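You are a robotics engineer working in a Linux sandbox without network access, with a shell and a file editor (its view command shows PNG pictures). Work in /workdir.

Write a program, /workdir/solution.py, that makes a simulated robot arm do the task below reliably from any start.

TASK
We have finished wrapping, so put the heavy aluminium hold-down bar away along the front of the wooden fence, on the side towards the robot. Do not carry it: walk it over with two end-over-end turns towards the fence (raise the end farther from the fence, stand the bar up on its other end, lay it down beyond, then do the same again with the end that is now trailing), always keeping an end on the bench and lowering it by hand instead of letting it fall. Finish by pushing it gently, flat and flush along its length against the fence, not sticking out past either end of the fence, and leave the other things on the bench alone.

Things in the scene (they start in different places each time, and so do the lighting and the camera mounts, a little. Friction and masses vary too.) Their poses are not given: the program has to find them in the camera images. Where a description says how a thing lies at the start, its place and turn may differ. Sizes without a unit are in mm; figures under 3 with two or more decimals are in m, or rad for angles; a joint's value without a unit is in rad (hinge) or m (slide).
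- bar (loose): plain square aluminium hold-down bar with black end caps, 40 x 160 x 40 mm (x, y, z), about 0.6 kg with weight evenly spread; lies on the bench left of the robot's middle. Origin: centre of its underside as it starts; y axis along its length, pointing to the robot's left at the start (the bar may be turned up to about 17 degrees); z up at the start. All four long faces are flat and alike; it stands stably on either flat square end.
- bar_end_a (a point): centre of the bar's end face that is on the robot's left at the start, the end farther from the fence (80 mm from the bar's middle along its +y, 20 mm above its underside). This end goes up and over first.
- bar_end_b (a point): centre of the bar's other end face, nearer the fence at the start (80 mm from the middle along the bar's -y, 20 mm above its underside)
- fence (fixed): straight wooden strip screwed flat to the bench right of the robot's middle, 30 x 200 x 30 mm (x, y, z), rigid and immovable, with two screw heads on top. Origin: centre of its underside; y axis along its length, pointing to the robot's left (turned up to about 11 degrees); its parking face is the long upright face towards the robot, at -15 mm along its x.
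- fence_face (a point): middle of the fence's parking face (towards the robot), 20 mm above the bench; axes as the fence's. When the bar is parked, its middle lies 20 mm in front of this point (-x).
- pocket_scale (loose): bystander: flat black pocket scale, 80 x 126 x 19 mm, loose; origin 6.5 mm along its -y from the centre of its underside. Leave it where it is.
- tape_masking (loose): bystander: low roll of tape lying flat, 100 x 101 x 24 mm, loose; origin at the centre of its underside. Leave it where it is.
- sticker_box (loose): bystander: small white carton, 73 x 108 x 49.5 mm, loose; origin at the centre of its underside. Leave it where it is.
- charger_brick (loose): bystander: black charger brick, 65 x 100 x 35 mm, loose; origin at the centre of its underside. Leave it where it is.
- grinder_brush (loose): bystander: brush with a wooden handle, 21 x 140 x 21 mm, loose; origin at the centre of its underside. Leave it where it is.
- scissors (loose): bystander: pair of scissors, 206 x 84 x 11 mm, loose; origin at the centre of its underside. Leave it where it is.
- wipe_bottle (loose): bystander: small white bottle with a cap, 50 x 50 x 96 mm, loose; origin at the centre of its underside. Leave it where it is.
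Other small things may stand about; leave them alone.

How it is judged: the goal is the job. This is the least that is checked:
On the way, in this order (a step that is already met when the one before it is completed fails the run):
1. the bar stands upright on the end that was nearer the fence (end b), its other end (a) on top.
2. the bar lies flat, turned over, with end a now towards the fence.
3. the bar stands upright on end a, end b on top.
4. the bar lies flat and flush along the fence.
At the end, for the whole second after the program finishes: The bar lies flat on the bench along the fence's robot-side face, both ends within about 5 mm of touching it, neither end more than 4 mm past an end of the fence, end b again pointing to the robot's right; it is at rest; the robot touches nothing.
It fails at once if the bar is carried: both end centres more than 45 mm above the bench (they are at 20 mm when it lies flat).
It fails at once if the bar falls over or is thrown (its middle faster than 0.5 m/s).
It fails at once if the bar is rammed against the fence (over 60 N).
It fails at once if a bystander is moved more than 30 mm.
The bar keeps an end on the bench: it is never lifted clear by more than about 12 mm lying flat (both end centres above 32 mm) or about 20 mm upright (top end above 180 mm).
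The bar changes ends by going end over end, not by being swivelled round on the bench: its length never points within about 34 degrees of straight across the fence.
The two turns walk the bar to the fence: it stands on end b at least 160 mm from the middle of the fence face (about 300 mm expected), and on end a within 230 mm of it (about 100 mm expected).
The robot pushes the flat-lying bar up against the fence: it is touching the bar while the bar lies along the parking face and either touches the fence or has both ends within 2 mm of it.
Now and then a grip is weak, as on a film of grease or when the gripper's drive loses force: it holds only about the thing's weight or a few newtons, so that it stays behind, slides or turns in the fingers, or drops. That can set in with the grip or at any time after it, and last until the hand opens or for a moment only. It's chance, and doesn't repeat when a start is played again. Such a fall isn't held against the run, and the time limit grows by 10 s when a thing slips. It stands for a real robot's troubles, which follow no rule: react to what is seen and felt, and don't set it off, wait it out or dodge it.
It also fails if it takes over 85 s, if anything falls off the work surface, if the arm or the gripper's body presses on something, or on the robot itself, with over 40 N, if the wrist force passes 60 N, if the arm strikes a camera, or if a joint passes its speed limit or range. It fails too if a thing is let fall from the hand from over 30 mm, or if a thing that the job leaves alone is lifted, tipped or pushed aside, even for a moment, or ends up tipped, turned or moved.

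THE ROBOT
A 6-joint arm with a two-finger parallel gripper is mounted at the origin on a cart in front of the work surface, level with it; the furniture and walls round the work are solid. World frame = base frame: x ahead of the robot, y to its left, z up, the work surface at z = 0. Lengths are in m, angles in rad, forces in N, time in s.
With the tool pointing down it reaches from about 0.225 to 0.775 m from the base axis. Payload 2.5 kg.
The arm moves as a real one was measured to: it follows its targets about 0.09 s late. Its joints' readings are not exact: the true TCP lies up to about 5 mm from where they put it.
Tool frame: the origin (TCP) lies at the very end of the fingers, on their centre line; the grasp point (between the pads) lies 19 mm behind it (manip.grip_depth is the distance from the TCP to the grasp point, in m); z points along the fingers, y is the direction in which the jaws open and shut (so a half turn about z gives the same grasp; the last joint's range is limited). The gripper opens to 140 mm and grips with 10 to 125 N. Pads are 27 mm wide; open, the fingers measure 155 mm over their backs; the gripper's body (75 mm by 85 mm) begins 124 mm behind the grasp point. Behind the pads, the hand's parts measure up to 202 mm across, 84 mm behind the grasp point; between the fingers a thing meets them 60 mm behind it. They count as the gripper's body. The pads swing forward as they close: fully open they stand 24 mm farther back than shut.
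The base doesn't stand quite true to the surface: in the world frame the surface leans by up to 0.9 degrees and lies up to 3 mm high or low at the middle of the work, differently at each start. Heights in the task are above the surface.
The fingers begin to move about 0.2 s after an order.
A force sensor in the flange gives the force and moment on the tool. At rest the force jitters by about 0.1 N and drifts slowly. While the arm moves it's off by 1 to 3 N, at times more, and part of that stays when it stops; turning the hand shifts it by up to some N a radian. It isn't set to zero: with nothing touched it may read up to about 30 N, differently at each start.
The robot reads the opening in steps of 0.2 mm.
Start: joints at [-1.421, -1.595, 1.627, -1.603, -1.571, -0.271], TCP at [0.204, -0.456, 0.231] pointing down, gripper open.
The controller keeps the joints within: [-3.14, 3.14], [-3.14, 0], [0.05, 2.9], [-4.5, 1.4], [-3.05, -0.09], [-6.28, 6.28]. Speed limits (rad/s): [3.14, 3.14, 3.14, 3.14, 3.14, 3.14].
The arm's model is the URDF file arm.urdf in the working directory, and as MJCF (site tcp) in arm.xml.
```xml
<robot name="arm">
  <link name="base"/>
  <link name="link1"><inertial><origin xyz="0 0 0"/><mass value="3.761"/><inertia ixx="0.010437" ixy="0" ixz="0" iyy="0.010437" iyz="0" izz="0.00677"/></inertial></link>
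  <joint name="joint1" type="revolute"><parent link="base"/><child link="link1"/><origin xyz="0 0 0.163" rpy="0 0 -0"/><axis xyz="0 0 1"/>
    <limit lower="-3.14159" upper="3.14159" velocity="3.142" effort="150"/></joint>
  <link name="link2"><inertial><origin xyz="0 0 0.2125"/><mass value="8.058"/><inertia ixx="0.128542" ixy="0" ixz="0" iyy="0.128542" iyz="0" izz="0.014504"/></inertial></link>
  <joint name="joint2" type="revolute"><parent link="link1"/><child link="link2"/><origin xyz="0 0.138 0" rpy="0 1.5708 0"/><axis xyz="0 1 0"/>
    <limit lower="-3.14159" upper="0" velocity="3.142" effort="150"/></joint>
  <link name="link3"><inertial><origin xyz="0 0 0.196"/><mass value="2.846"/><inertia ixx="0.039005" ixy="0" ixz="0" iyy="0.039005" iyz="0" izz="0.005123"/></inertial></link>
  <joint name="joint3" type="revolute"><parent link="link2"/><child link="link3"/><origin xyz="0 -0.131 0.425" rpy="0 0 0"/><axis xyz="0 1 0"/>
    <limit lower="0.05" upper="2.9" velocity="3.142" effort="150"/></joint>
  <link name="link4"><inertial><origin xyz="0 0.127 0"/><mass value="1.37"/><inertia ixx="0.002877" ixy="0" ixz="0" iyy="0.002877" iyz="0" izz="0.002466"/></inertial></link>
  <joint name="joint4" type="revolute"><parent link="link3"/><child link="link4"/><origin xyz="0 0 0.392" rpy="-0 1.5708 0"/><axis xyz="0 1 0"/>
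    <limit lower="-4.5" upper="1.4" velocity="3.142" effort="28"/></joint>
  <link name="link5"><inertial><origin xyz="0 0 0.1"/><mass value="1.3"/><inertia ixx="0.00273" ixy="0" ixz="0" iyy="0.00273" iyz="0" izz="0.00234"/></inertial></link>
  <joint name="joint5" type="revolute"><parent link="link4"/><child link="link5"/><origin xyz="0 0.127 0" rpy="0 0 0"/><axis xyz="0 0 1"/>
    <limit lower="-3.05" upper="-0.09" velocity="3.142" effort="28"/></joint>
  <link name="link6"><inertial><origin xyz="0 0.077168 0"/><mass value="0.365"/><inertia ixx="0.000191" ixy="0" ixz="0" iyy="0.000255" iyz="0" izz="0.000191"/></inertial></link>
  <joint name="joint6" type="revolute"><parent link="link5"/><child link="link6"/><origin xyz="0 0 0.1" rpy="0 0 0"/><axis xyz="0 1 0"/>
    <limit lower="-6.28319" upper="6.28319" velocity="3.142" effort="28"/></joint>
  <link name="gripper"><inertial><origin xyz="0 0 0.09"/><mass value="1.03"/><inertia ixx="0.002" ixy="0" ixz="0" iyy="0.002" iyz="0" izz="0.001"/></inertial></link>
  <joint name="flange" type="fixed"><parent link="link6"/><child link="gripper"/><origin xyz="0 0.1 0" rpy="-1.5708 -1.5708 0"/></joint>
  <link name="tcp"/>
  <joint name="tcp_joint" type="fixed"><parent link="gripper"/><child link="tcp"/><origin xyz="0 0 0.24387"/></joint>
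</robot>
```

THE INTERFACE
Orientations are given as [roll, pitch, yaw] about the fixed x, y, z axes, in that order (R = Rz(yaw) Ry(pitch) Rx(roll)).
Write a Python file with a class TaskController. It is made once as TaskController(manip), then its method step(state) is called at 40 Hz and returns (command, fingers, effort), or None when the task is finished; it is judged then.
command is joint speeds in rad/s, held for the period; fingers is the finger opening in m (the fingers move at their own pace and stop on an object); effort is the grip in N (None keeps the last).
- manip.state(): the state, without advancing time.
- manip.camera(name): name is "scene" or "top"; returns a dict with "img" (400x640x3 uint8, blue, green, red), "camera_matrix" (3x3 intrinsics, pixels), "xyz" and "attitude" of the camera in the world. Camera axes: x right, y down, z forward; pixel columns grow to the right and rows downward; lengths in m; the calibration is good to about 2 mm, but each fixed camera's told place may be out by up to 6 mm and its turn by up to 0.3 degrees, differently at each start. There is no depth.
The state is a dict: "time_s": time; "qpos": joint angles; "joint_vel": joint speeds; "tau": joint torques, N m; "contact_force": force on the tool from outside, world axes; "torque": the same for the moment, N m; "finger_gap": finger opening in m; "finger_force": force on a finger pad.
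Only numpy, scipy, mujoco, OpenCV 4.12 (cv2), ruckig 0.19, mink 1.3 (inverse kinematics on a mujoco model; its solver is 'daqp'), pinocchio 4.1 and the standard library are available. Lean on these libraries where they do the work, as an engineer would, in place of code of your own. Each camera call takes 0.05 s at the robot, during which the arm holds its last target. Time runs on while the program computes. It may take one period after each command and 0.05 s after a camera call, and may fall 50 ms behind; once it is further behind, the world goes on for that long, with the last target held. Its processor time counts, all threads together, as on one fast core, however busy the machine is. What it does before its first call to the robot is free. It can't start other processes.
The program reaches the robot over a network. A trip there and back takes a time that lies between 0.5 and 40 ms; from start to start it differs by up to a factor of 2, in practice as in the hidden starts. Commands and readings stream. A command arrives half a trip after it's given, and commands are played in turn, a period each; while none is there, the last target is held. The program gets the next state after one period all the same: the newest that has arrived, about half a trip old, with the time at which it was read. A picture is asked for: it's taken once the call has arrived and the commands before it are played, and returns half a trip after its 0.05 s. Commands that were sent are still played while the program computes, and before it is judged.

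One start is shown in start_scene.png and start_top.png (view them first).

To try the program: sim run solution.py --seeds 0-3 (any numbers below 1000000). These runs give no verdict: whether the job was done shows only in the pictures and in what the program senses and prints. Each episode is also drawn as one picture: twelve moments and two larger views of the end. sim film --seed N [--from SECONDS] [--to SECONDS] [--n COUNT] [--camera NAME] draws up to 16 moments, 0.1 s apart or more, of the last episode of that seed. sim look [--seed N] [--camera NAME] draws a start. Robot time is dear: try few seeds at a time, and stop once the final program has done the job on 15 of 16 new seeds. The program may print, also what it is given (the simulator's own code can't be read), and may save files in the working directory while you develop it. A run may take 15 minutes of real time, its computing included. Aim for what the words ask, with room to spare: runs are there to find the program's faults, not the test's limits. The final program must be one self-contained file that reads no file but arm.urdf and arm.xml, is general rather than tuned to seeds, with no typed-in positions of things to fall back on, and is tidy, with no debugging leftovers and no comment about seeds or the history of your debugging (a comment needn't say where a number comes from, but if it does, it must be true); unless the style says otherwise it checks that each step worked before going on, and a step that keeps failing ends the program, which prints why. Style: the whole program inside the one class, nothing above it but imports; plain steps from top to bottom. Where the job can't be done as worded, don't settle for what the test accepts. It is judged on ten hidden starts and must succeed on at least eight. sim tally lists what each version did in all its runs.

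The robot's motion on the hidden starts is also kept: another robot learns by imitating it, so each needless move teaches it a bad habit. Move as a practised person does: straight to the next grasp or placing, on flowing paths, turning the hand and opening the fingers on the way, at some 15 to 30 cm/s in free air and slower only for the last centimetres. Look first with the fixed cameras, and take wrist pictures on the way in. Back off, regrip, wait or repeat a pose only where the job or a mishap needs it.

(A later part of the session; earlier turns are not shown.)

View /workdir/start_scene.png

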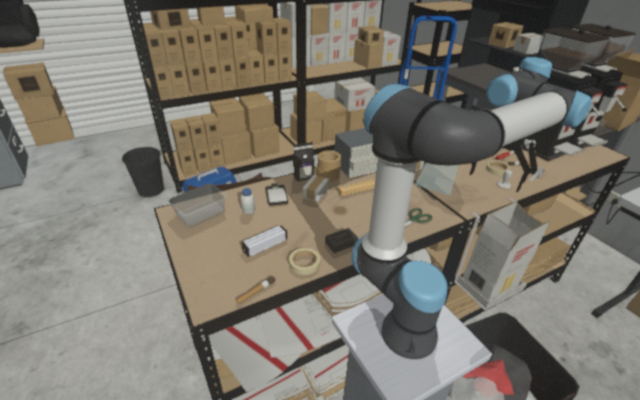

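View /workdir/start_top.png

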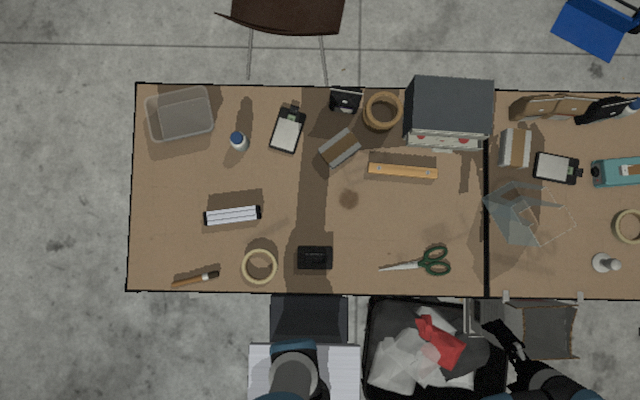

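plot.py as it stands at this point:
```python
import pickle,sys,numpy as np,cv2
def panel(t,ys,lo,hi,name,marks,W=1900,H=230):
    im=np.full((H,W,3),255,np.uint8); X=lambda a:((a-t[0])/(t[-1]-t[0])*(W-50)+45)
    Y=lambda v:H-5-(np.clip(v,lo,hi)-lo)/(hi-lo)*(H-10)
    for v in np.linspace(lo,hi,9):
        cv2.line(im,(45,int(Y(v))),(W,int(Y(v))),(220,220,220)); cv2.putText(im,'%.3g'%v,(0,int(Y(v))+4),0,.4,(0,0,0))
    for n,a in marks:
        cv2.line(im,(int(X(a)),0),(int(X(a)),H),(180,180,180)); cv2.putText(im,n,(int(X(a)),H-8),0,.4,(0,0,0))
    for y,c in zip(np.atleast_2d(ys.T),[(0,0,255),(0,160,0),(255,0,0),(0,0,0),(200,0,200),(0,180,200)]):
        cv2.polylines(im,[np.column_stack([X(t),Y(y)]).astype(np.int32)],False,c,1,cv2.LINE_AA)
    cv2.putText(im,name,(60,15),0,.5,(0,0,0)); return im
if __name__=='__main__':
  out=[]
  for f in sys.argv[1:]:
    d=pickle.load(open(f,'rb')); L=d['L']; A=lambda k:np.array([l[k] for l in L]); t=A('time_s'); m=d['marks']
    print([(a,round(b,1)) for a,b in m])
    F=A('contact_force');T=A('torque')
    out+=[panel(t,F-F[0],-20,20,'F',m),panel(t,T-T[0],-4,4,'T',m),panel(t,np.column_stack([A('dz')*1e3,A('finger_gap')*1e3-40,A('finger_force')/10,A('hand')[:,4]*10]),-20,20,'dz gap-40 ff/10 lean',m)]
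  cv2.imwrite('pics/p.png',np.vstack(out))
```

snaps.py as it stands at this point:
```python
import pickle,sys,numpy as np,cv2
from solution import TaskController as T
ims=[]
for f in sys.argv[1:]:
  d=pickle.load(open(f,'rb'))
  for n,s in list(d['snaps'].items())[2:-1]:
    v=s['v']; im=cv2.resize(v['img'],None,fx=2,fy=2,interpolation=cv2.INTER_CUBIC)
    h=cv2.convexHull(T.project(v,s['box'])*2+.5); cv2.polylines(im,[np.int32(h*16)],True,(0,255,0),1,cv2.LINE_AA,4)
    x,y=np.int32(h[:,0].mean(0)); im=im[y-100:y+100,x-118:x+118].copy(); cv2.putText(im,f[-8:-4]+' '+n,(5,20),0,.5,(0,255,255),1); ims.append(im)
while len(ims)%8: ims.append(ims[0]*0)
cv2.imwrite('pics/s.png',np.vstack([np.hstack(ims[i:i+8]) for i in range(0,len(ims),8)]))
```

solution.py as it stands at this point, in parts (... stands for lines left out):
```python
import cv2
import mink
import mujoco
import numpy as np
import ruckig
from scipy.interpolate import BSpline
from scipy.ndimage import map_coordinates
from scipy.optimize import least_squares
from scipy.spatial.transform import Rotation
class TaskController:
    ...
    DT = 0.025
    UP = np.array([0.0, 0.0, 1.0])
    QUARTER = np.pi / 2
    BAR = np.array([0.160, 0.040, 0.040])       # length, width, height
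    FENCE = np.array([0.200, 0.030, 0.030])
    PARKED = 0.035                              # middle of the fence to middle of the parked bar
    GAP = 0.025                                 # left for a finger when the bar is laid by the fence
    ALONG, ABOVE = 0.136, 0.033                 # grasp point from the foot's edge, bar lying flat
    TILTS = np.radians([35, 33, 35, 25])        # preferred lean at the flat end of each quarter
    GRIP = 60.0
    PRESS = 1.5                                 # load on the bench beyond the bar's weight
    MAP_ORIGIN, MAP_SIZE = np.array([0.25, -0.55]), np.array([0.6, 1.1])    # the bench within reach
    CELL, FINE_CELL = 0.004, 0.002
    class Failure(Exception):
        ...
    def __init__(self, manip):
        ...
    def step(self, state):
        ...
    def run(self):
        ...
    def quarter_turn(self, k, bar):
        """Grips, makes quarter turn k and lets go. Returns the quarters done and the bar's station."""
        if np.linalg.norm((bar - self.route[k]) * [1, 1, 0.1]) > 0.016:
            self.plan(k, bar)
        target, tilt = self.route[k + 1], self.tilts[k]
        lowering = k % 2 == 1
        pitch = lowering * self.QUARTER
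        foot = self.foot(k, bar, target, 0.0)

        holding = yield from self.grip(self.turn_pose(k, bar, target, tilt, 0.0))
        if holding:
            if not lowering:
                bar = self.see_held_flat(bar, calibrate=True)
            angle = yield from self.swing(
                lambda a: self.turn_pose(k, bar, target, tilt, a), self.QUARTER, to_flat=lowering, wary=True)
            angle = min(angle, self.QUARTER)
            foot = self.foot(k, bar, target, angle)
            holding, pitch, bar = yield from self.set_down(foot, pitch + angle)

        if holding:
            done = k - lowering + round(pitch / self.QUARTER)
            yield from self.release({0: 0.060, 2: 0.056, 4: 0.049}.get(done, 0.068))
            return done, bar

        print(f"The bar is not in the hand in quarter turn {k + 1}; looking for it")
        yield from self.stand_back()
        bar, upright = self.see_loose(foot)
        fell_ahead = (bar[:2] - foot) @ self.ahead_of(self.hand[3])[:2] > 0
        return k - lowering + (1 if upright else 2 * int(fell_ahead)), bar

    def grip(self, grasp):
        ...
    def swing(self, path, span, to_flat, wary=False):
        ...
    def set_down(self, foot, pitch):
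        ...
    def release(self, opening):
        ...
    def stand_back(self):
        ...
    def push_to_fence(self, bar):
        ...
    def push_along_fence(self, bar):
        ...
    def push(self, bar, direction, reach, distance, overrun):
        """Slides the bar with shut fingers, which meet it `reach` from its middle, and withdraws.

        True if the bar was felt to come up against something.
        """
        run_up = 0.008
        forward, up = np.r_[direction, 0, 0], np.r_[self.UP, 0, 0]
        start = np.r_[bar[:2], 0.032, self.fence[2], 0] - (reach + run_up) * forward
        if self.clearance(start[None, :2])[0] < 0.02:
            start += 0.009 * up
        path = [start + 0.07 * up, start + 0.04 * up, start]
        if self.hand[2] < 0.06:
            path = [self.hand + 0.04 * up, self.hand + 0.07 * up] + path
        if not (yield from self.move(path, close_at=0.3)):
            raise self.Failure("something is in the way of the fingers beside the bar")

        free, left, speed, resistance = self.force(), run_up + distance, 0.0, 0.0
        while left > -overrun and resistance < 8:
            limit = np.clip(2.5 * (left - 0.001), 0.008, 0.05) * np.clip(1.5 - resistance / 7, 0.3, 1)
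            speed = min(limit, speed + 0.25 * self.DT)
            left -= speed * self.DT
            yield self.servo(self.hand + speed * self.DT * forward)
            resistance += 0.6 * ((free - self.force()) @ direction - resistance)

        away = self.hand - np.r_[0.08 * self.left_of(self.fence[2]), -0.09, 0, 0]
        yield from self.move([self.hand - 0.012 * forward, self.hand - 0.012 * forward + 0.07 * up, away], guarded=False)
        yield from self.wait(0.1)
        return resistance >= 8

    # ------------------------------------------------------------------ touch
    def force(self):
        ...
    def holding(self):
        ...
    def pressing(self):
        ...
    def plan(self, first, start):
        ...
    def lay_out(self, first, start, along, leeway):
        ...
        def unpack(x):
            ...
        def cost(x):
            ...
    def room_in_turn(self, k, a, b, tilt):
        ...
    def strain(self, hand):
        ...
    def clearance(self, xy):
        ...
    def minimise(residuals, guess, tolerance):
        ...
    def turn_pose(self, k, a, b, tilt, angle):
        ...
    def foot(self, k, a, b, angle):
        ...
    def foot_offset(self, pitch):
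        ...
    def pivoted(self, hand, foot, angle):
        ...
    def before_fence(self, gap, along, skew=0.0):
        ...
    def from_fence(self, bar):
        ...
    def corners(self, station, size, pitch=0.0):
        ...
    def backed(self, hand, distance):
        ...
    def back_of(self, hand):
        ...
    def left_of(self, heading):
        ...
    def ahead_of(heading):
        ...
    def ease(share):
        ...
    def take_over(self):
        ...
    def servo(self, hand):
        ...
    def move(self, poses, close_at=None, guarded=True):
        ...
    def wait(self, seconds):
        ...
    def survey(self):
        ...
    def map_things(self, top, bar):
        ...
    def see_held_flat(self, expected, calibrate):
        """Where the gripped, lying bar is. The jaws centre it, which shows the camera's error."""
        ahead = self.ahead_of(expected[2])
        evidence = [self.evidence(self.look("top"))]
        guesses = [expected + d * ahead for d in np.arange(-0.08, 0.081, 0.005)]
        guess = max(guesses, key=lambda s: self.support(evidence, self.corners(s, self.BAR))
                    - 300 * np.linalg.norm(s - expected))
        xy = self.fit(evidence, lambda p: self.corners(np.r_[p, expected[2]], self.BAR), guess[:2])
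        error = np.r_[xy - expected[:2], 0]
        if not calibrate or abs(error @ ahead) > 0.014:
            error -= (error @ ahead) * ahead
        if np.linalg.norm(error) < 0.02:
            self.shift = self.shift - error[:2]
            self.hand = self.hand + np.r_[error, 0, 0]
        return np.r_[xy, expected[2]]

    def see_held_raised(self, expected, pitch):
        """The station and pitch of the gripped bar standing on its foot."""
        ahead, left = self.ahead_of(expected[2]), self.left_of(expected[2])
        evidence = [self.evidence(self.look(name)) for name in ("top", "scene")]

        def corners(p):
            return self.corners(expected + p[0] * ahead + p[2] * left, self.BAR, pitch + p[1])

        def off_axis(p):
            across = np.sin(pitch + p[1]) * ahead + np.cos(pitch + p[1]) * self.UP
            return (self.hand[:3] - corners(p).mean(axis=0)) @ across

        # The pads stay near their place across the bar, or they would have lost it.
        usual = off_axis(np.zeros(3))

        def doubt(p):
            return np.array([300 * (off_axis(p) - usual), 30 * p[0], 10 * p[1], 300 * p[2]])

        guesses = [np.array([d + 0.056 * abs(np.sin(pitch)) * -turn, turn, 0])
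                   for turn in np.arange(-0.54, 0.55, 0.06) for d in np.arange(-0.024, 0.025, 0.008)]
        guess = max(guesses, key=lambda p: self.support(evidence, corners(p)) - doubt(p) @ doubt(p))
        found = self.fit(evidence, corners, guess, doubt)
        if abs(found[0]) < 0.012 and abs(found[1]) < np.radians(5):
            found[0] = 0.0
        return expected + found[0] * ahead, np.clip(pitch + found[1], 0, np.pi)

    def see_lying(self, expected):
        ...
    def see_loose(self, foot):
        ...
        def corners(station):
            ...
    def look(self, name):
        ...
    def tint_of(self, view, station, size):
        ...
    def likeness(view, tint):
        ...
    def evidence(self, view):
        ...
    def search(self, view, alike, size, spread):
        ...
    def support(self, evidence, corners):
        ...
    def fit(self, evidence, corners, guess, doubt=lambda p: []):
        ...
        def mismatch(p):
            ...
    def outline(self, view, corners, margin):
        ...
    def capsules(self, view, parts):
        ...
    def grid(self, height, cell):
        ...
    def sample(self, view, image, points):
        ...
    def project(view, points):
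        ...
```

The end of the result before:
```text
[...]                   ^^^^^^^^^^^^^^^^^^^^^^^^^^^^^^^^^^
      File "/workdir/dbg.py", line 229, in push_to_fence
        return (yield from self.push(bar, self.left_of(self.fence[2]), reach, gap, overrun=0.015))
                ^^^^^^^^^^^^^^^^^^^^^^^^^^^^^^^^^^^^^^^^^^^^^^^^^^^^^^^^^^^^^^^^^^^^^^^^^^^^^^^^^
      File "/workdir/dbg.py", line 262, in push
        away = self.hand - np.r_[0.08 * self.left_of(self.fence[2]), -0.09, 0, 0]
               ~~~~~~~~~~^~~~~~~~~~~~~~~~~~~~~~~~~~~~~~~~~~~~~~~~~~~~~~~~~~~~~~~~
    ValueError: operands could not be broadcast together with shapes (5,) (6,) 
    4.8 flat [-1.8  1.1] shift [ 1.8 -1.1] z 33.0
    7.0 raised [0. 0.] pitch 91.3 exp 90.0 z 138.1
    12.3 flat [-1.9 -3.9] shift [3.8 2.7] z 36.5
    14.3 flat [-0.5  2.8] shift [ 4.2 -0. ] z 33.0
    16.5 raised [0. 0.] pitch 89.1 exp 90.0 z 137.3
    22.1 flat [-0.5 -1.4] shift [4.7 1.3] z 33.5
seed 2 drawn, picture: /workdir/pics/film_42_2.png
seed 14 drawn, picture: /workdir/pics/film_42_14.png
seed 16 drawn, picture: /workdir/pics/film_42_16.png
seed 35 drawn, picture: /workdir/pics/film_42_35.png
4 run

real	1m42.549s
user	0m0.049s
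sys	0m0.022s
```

```bash
cd /workdir; cat > edlib.py <<'E'
s=open('solution.py').read()
def rep(a,b):
    global s
    assert s.count(a)==1,(s.count(a),a); s=s.replace(a,b)
def between(a,b,new):
    global s
    i=s.index(a); j=s.index(b,i); s=s[:i]+new+s[j:]
def save(): open('solution.py','w').write(s)
E
cat > ed.py <<'E'
from edlib import *
rep("away = self.hand - np.r_[0.08 * self.left_of(self.fence[2]), -0.09, 0, 0]","away = self.hand - np.r_[0.08 * self.left_of(self.fence[2]), 0, 0] + 0.09 * up")
rep('''        holding = yield from self.grip(self.turn_pose(k, bar, target, tilt, 0.0))
        if holding:
            if not lowering:
                bar = self.see_held_flat(bar, calibrate=True)
''','''        grasp = self.turn_pose(k, bar, target, tilt, 0.0)
        holding = yield from self.grip(grasp)
        if holding:
            if not lowering:
                self.see_held_flat(bar, calibrate=True)
                bar = bar + np.r_[self.hand[:2] - grasp[:2], 0]
''')
between('''        xy = self.fit(evidence, lambda p''','    def see_held_raised','''        bar = self.fit(evidence, lambda s: self.corners(s, self.BAR), guess)

        left = self.left_of(bar[2])
        error = (np.r_[bar[:2] - self.hand[:2], 0] @ left) * left
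        further = (bar - expected) @ ahead
        if calibrate and abs(further) < 0.014:
            error += further * ahead
        if np.linalg.norm(error) < 0.02:
            self.shift = self.shift - error[:2]
            self.hand = self.hand + np.r_[error, 0, 0]
        return bar

''')
save()
E
python ed.py; cat solution.py dbg_tail.py > dbg.py; time sim run dbg.py --seeds 14-17
```

```text
seed 14: ran (28.47 s, 0.34 s of it while the program computed)
  peaks (forces smoothed over 0.04 s; joint_speed as a share of its limit): {'wrist_N': 14.39, 'joint_speed': 0.54}
  printed:
    4.4 flat [-1.3  0.1] shift [ 1.7 -0. ] z 33.0
    6.6 raised [0. 0.] pitch 90.5 exp 90.0 z 138.5
    12.4 flat [-2.   6.1] shift [ 3.8 -6.1] z 30.6
    14.4 flat [0.2 0.7] shift [ 3.3 -6.8] z 33.0
    16.6 raised [0. 0.] pitch 88.7 exp 90.0 z 133.7
    22.3 flat [-0.4 -1.5] shift [ 3.8 -5.3] z 33.4
    26.9 lying [0.5 0.6 0.2]
    Parked: widest gap 0.9 mm, 0.5 mm off the fence's middle
    /workdir/logs/f5651.pkl
seed 15: ran (29.63 s, 1.05 s of it while the program computed)
  peaks (forces smoothed over 0.04 s; joint_speed as a share of its limit): {'wrist_N': 15.4, 'joint_speed': 0.53}
  printed:
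    5.3 flat [-1.1  1.3] shift [ 1.6 -1.4] z 33.0
    7.5 raised [0. 0.] pitch 92.4 exp 90.0 z 136.2
    13.1 flat [-1.1  0.1] shift [ 3.3 -1.5] z 31.5
    15.1 flat [0.5 1.6] shift [ 2.2 -3.1] z 33.0
    17.3 raised [0. 0.] pitch 90.1 exp 90.0 z 131.8
    23.5 flat [-0.7  2.4] shift [ 2.9 -5.5] z 27.3
    28.2 lying [-5.8  0.1  0.1]
    Parked: widest gap 0.3 mm, -5.8 mm off the fence's middle
    /workdir/logs/f4998.pkl
seed 16: ran (27.36 s, 0.37 s of it while the program computed)
  peaks (forces smoothed over 0.04 s; joint_speed as a share of its limit): {'wrist_N': 18.36, 'joint_speed': 0.55}
  printed:
    4.4 flat [-1.8  0.8] shift [ 2.2 -0.8] z 33.0
    6.6 raised [0. 0.] pitch 91.6 exp 90.0 z 130.4
    11.9 flat [-1.8 -9.4] shift [4.3 8.6] z 35.6
    13.9 flat [-0.   0.6] shift [3.8 7.9] z 33.0
    16.1 raised [0. 0.] pitch 87.9 exp 90.0 z 140.6
    21.1 flat [-0.6 -1.8] shift [4.5 9.7] z 40.0
    25.8 lying [3.9 0.1 0. ]
    Parked: widest gap 0.1 mm, 3.9 mm off the fence's middle
    /workdir/logs/f6530.pkl
seed 17: ran (36.69 s, 1.25 s of it while the program computed)
  peaks (forces smoothed over 0.04 s; joint_speed as a share of its limit): {'wrist_N': 26.89, 'joint_speed': 0.54}
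  printed:
    4.6 flat [-4.4  1.2] shift [ 5.6 -1.1] z 33.0
    6.8 raised [0. 0.] pitch 88.9 exp 90.0 z 139.8
    11.8 flat [-2.1 -0.4] shift [ 8.1 -0.8] z 41.5
    13.8 flat [0.2 0.5] shift [ 7.  -1.2] z 33.0
    16.0 raised [0. 0.] pitch 89.3 exp 90.0 z 136.4
    21.7 flat [-1.9  1.9] shift [ 9.3 -3.1] z 32.3
    26.1 lying [-78.1   0.5  -0.4]
    31.5 lying [-0.9  0.9 -0.1]
    35.1 lying [-0.9  0.5  0.1]
    Parked: widest gap 0.6 mm, -0.9 mm off the fence's middle
    /workdir/logs/f4764.pkl
seed 14 drawn, picture: /workdir/pics/film_46_14.png
seed 15 drawn, picture: /workdir/pics/film_46_15.png
seed 16 drawn, picture: /workdir/pics/film_46_16.png
seed 17 drawn, picture: /workdir/pics/film_46_17.png
4 run

real	1m37.421s
user	0m0.046s
sys	0m0.025s
```

```bash
cd /workdir; python plot.py logs/f4998.pkl logs/f4764.pkl logs/f6530.pkl; python snaps.py logs/*.pkl
cat > diff.py <<'E'
import pickle,sys,numpy as np,cv2
ims=[]
for f in sys.argv[1:]:
    d=pickle.load(open(f,'rb')); a=d['snaps']['0top']['v']['img']; b=d['snaps']['end']['v']['img']
    df=np.clip(128+3*(b.astype(int)-a),0,255).astype(np.uint8)
    im=np.hstack([cv2.resize(x[80:300,150:480],None,fx=1.43,fy=1.43,interpolation=cv2.INTER_CUBIC) for x in (b,df)]); cv2.putText(im,f[-8:-4],(5,20),0,.6,(0,255,255),2); ims.append(im)
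if len(ims)%2: ims.append(ims[0]*0)
cv2.imwrite('pics/d.png',np.vstack([np.hstack(ims[i:i+2]) for i in range(0,len(ims),2)]))
E
python diff.py logs/*.pkl
```

View /workdir/pics/p.png

View /workdir/pics/s.png

View /workdir/pics/d.png

```text
[('grip', 0.0), ('swing', 5.3), ('rel', 7.5), ('grip', 7.8), ('swing', 9.8), ('rel', 13.1), ('grip', 13.4), ('swing', 15.1), ('rel', 17.3), ('grip', 17.6), ('swing', 19.7), ('rel', 23.5), ('push', 23.8)]
[('grip', 0.0), ('swing', 4.6), ('rel', 6.8), ('grip', 7.2), ('swing', 9.2), ('rel', 11.8), ('grip', 12.1), ('swing', 13.8), ('rel', 16.0), ('grip', 16.3), ('swing', 18.4), ('rel', 21.7), ('push', 22.0), ('push', 26.1), ('push', 31.5)]
[('grip', 0.0), ('swing', 4.4), ('rel', 6.6), ('grip', 6.9), ('swing', 8.9), ('rel', 11.9), ('grip', 12.2), ('swing', 13.9), ('rel', 16.1), ('grip', 16.5), ('swing', 18.5), ('rel', 21.1), ('push', 21.4)]
```

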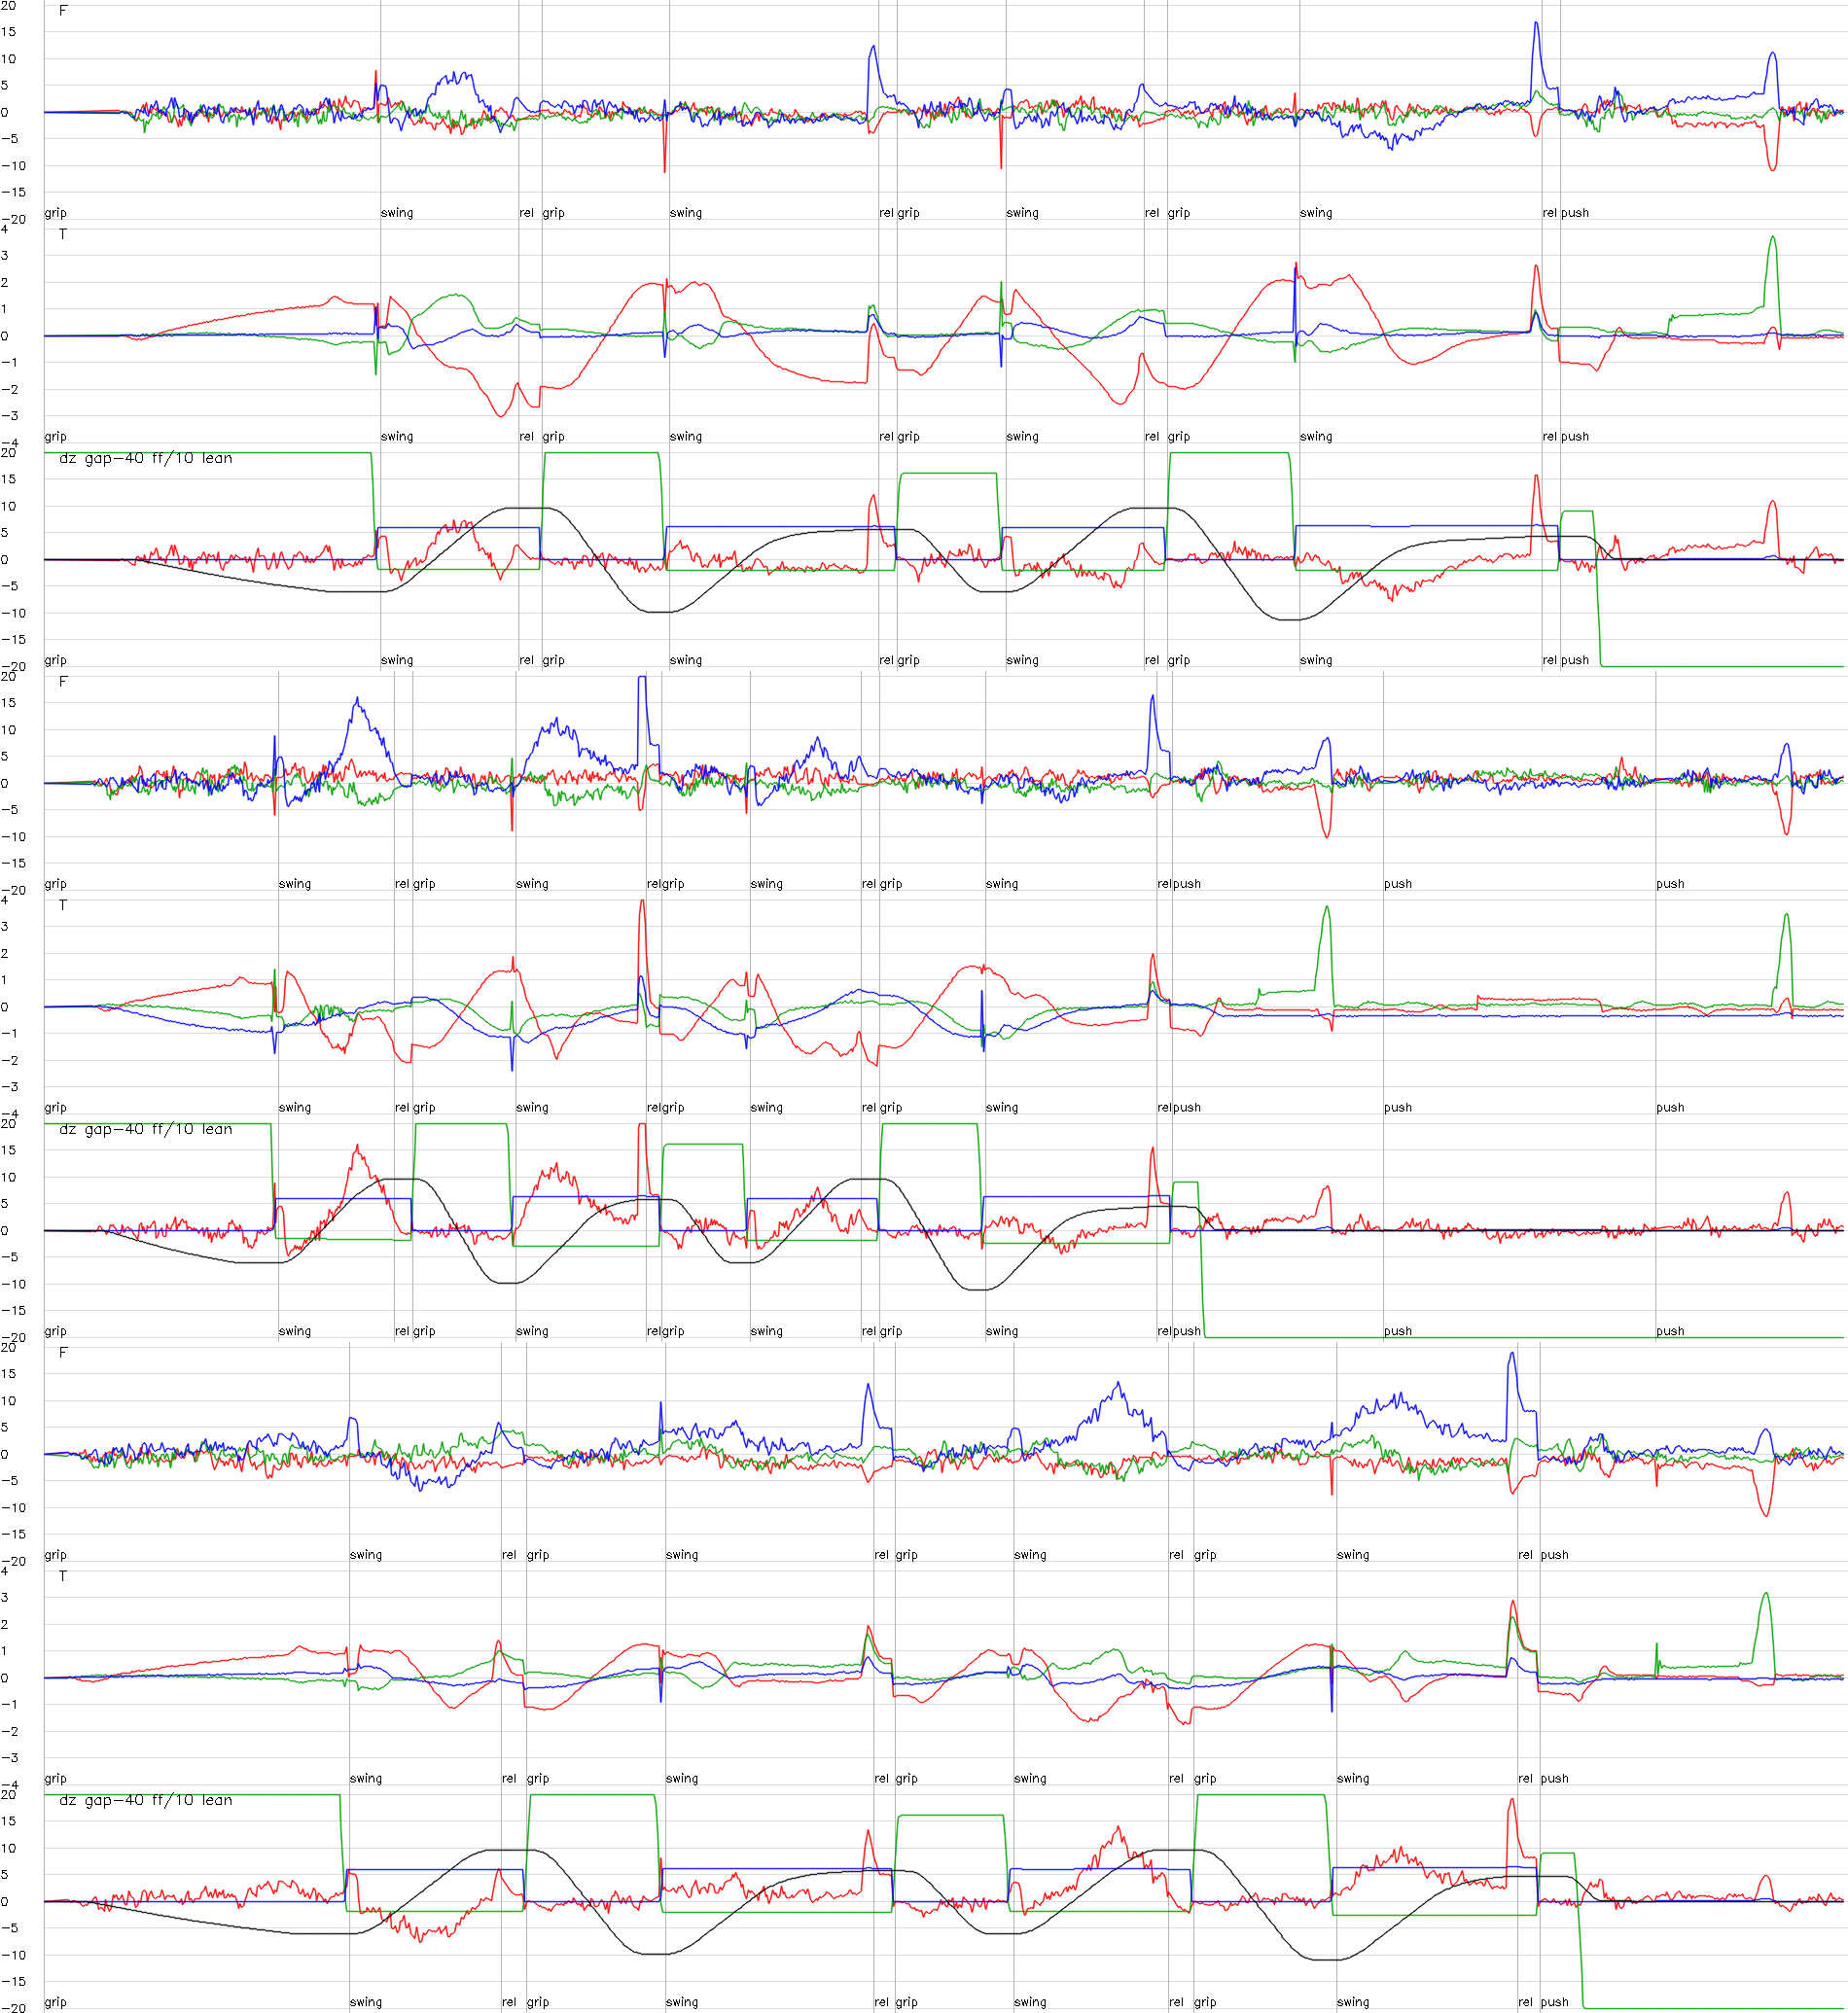

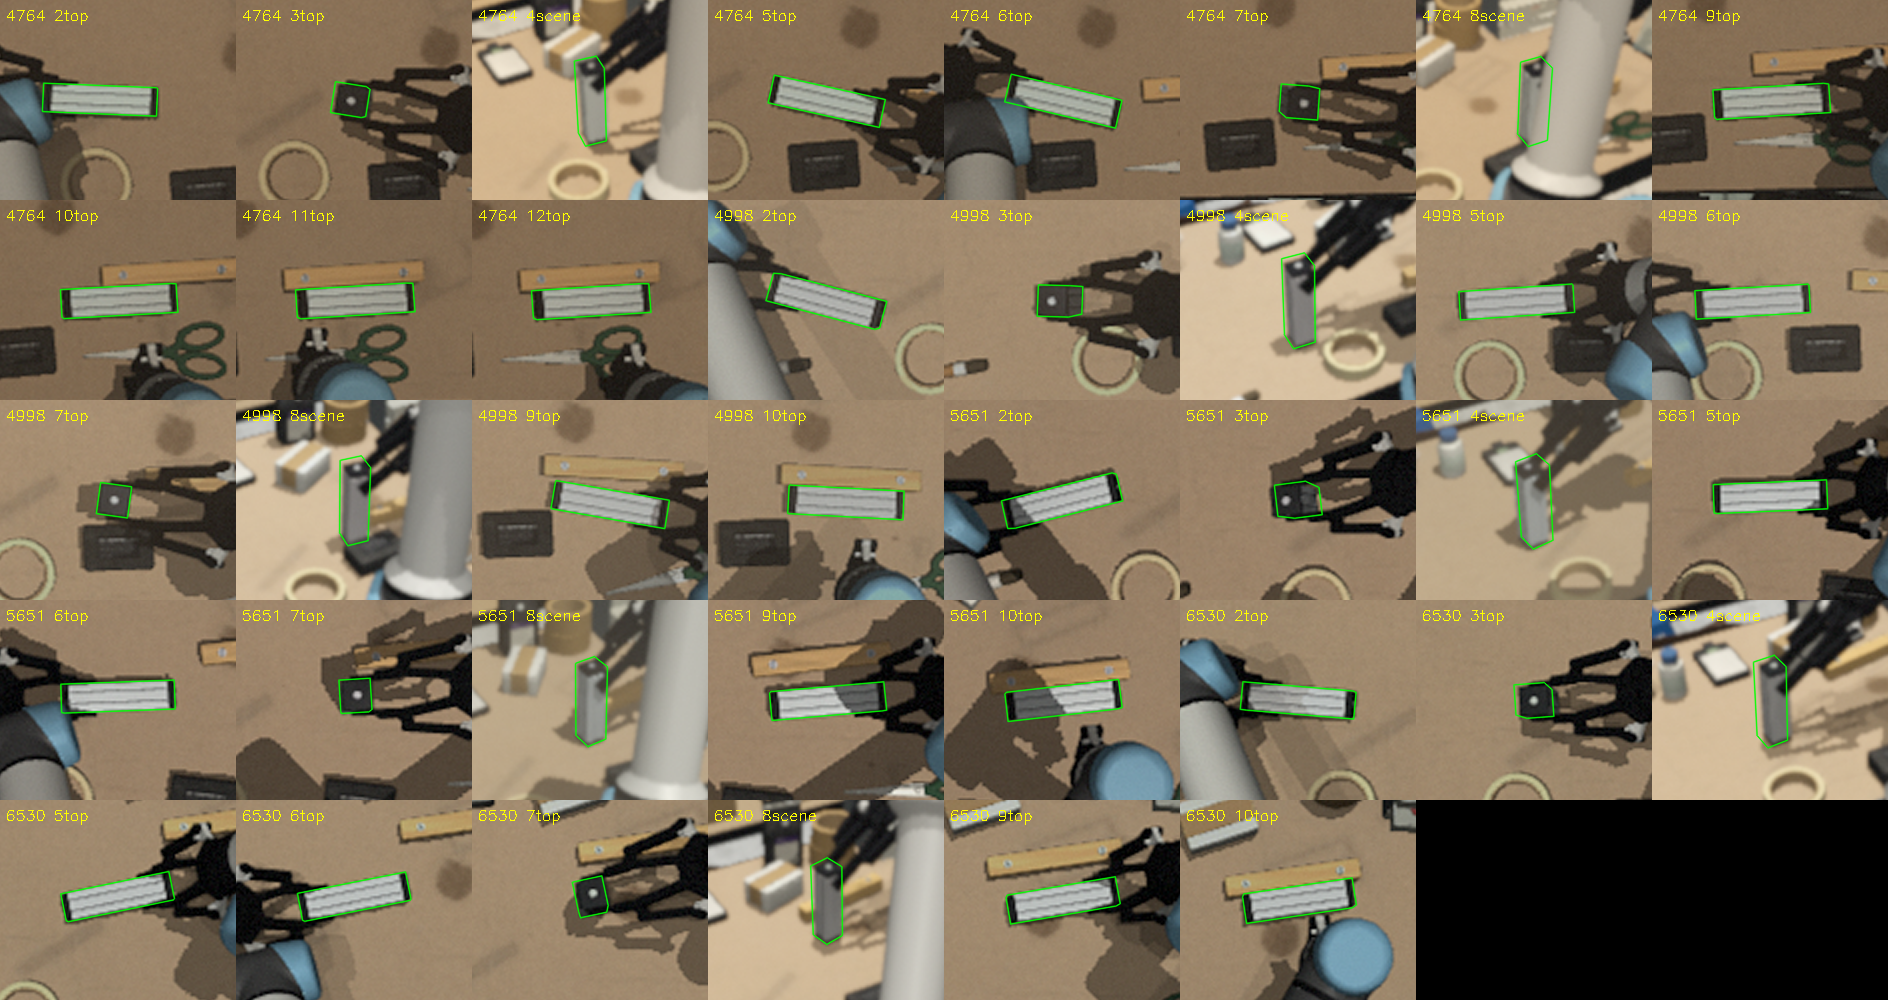

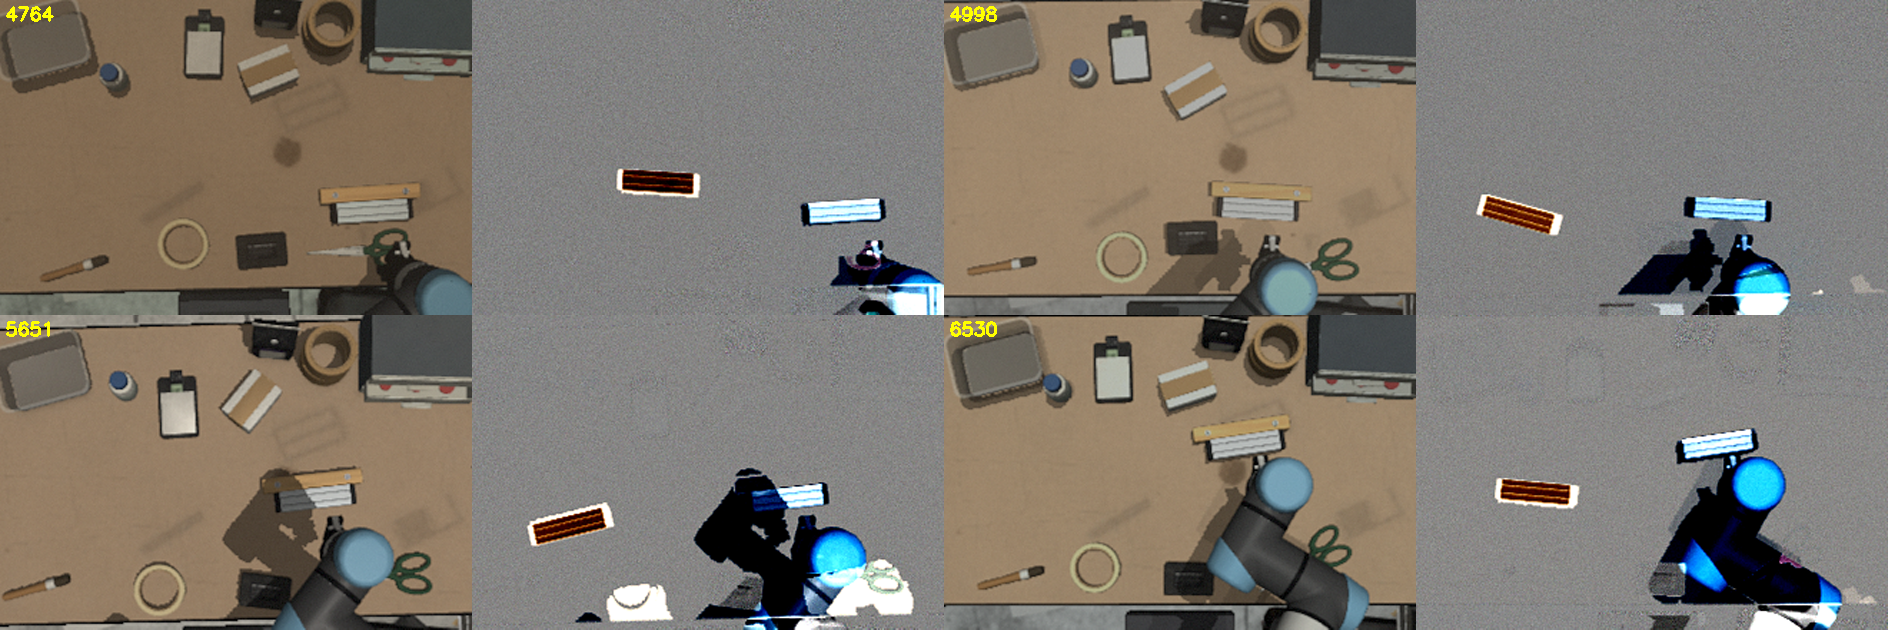

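```bash
cd /workdir; cat > land.py <<'E'
import pickle,glob,numpy as np
np.set_printoptions(precision=2,suppress=True,linewidth=200)
for f in sorted(glob.glob('logs/*.pkl')):
    d=pickle.load(open(f,'rb')); L=d['L']; A=lambda k:np.array([l[k] for l in L]); t=A('time_s'); z=A('hand')[:,2]; P=A('dz')*1e3; T=A('torque'); m=d['marks']
    for (n,a),(n2,b) in zip(m,m[1:]):
        i=np.where((t>a)&(t<=b))[0]
        if n!='swing' or z[i[0]]<.1: continue
        i=i[z[i]<.062]; dT=np.linalg.norm(T[i]-T[i-2],axis=1); dF=P[i]-P[i-2]; j=np.argmax(dT>.4)
        print(f,'before: P max %.1f dT %.2f dF %.1f'%(P[i[:j-1]].max(),dT[:j-1].max(),dF[:j-1].max()),'| at',dT[j-1:j+3],dF[j-1:j+3],P[i[j-1:j+5]])
E
python land.py
```

```text
logs/f4764.pkl before: P max 4.8 dT 0.06 dF 1.0 | at [0.04 2.94 4.23 2.05] [ 0.8  16.13 23.07 10.86] [ 2.74 18.98 25.8  29.84 30.75 26.83]
logs/f4764.pkl before: P max 1.4 dT 0.06 dF 1.7 | at [0.06 0.99 1.83 1.43] [1.43 6.55 9.9  6.72] [ 1.88  7.61 11.78 14.34 15.51 13.53]
logs/f4998.pkl before: P max -0.5 dT 0.12 dF 1.7 | at [0.06 1.96 2.09 0.54] [ 1.31 11.67 11.39  1.96] [-1.02  9.65 10.37 11.62 12.09 11.03]
logs/f4998.pkl before: P max 1.1 dT 0.08 dF 1.8 | at [0.11 1.53 2.13 1.19] [ 0.13  8.62 12.12  6.41] [ 1.12  9.31 13.24 15.73 15.66 12.95]
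logs/f5651.pkl before: P max 1.2 dT 0.07 dF 1.3 | at [0.11 1.38 2.04 1.23] [ 0.95  8.53 11.53  6.09] [ 2.03  9.78 13.56 15.87 15.88 13.46]
logs/f5651.pkl before: P max 1.6 dT 0.05 dF 1.7 | at [0.09 0.68 1.38 1.13] [-0.28  4.58  8.26  5.96] [ 1.34  5.89  9.6  11.84 13.27 13.09]
logs/f6530.pkl before: P max 2.2 dT 0.10 dF 1.0 | at [0.13 0.77 1.59 1.35] [0.3  5.21 8.34 5.6 ] [ 1.93  6.75 10.28 12.35 13.38 11.89]
logs/f6530.pkl before: P max 5.7 dT 0.06 dF 1.3 | at [0.05 1.76 2.72 1.5 ] [-0.08 14.46 15.24  2.2 ] [ 2.67 16.8  17.91 19.   19.1  16.93]
```

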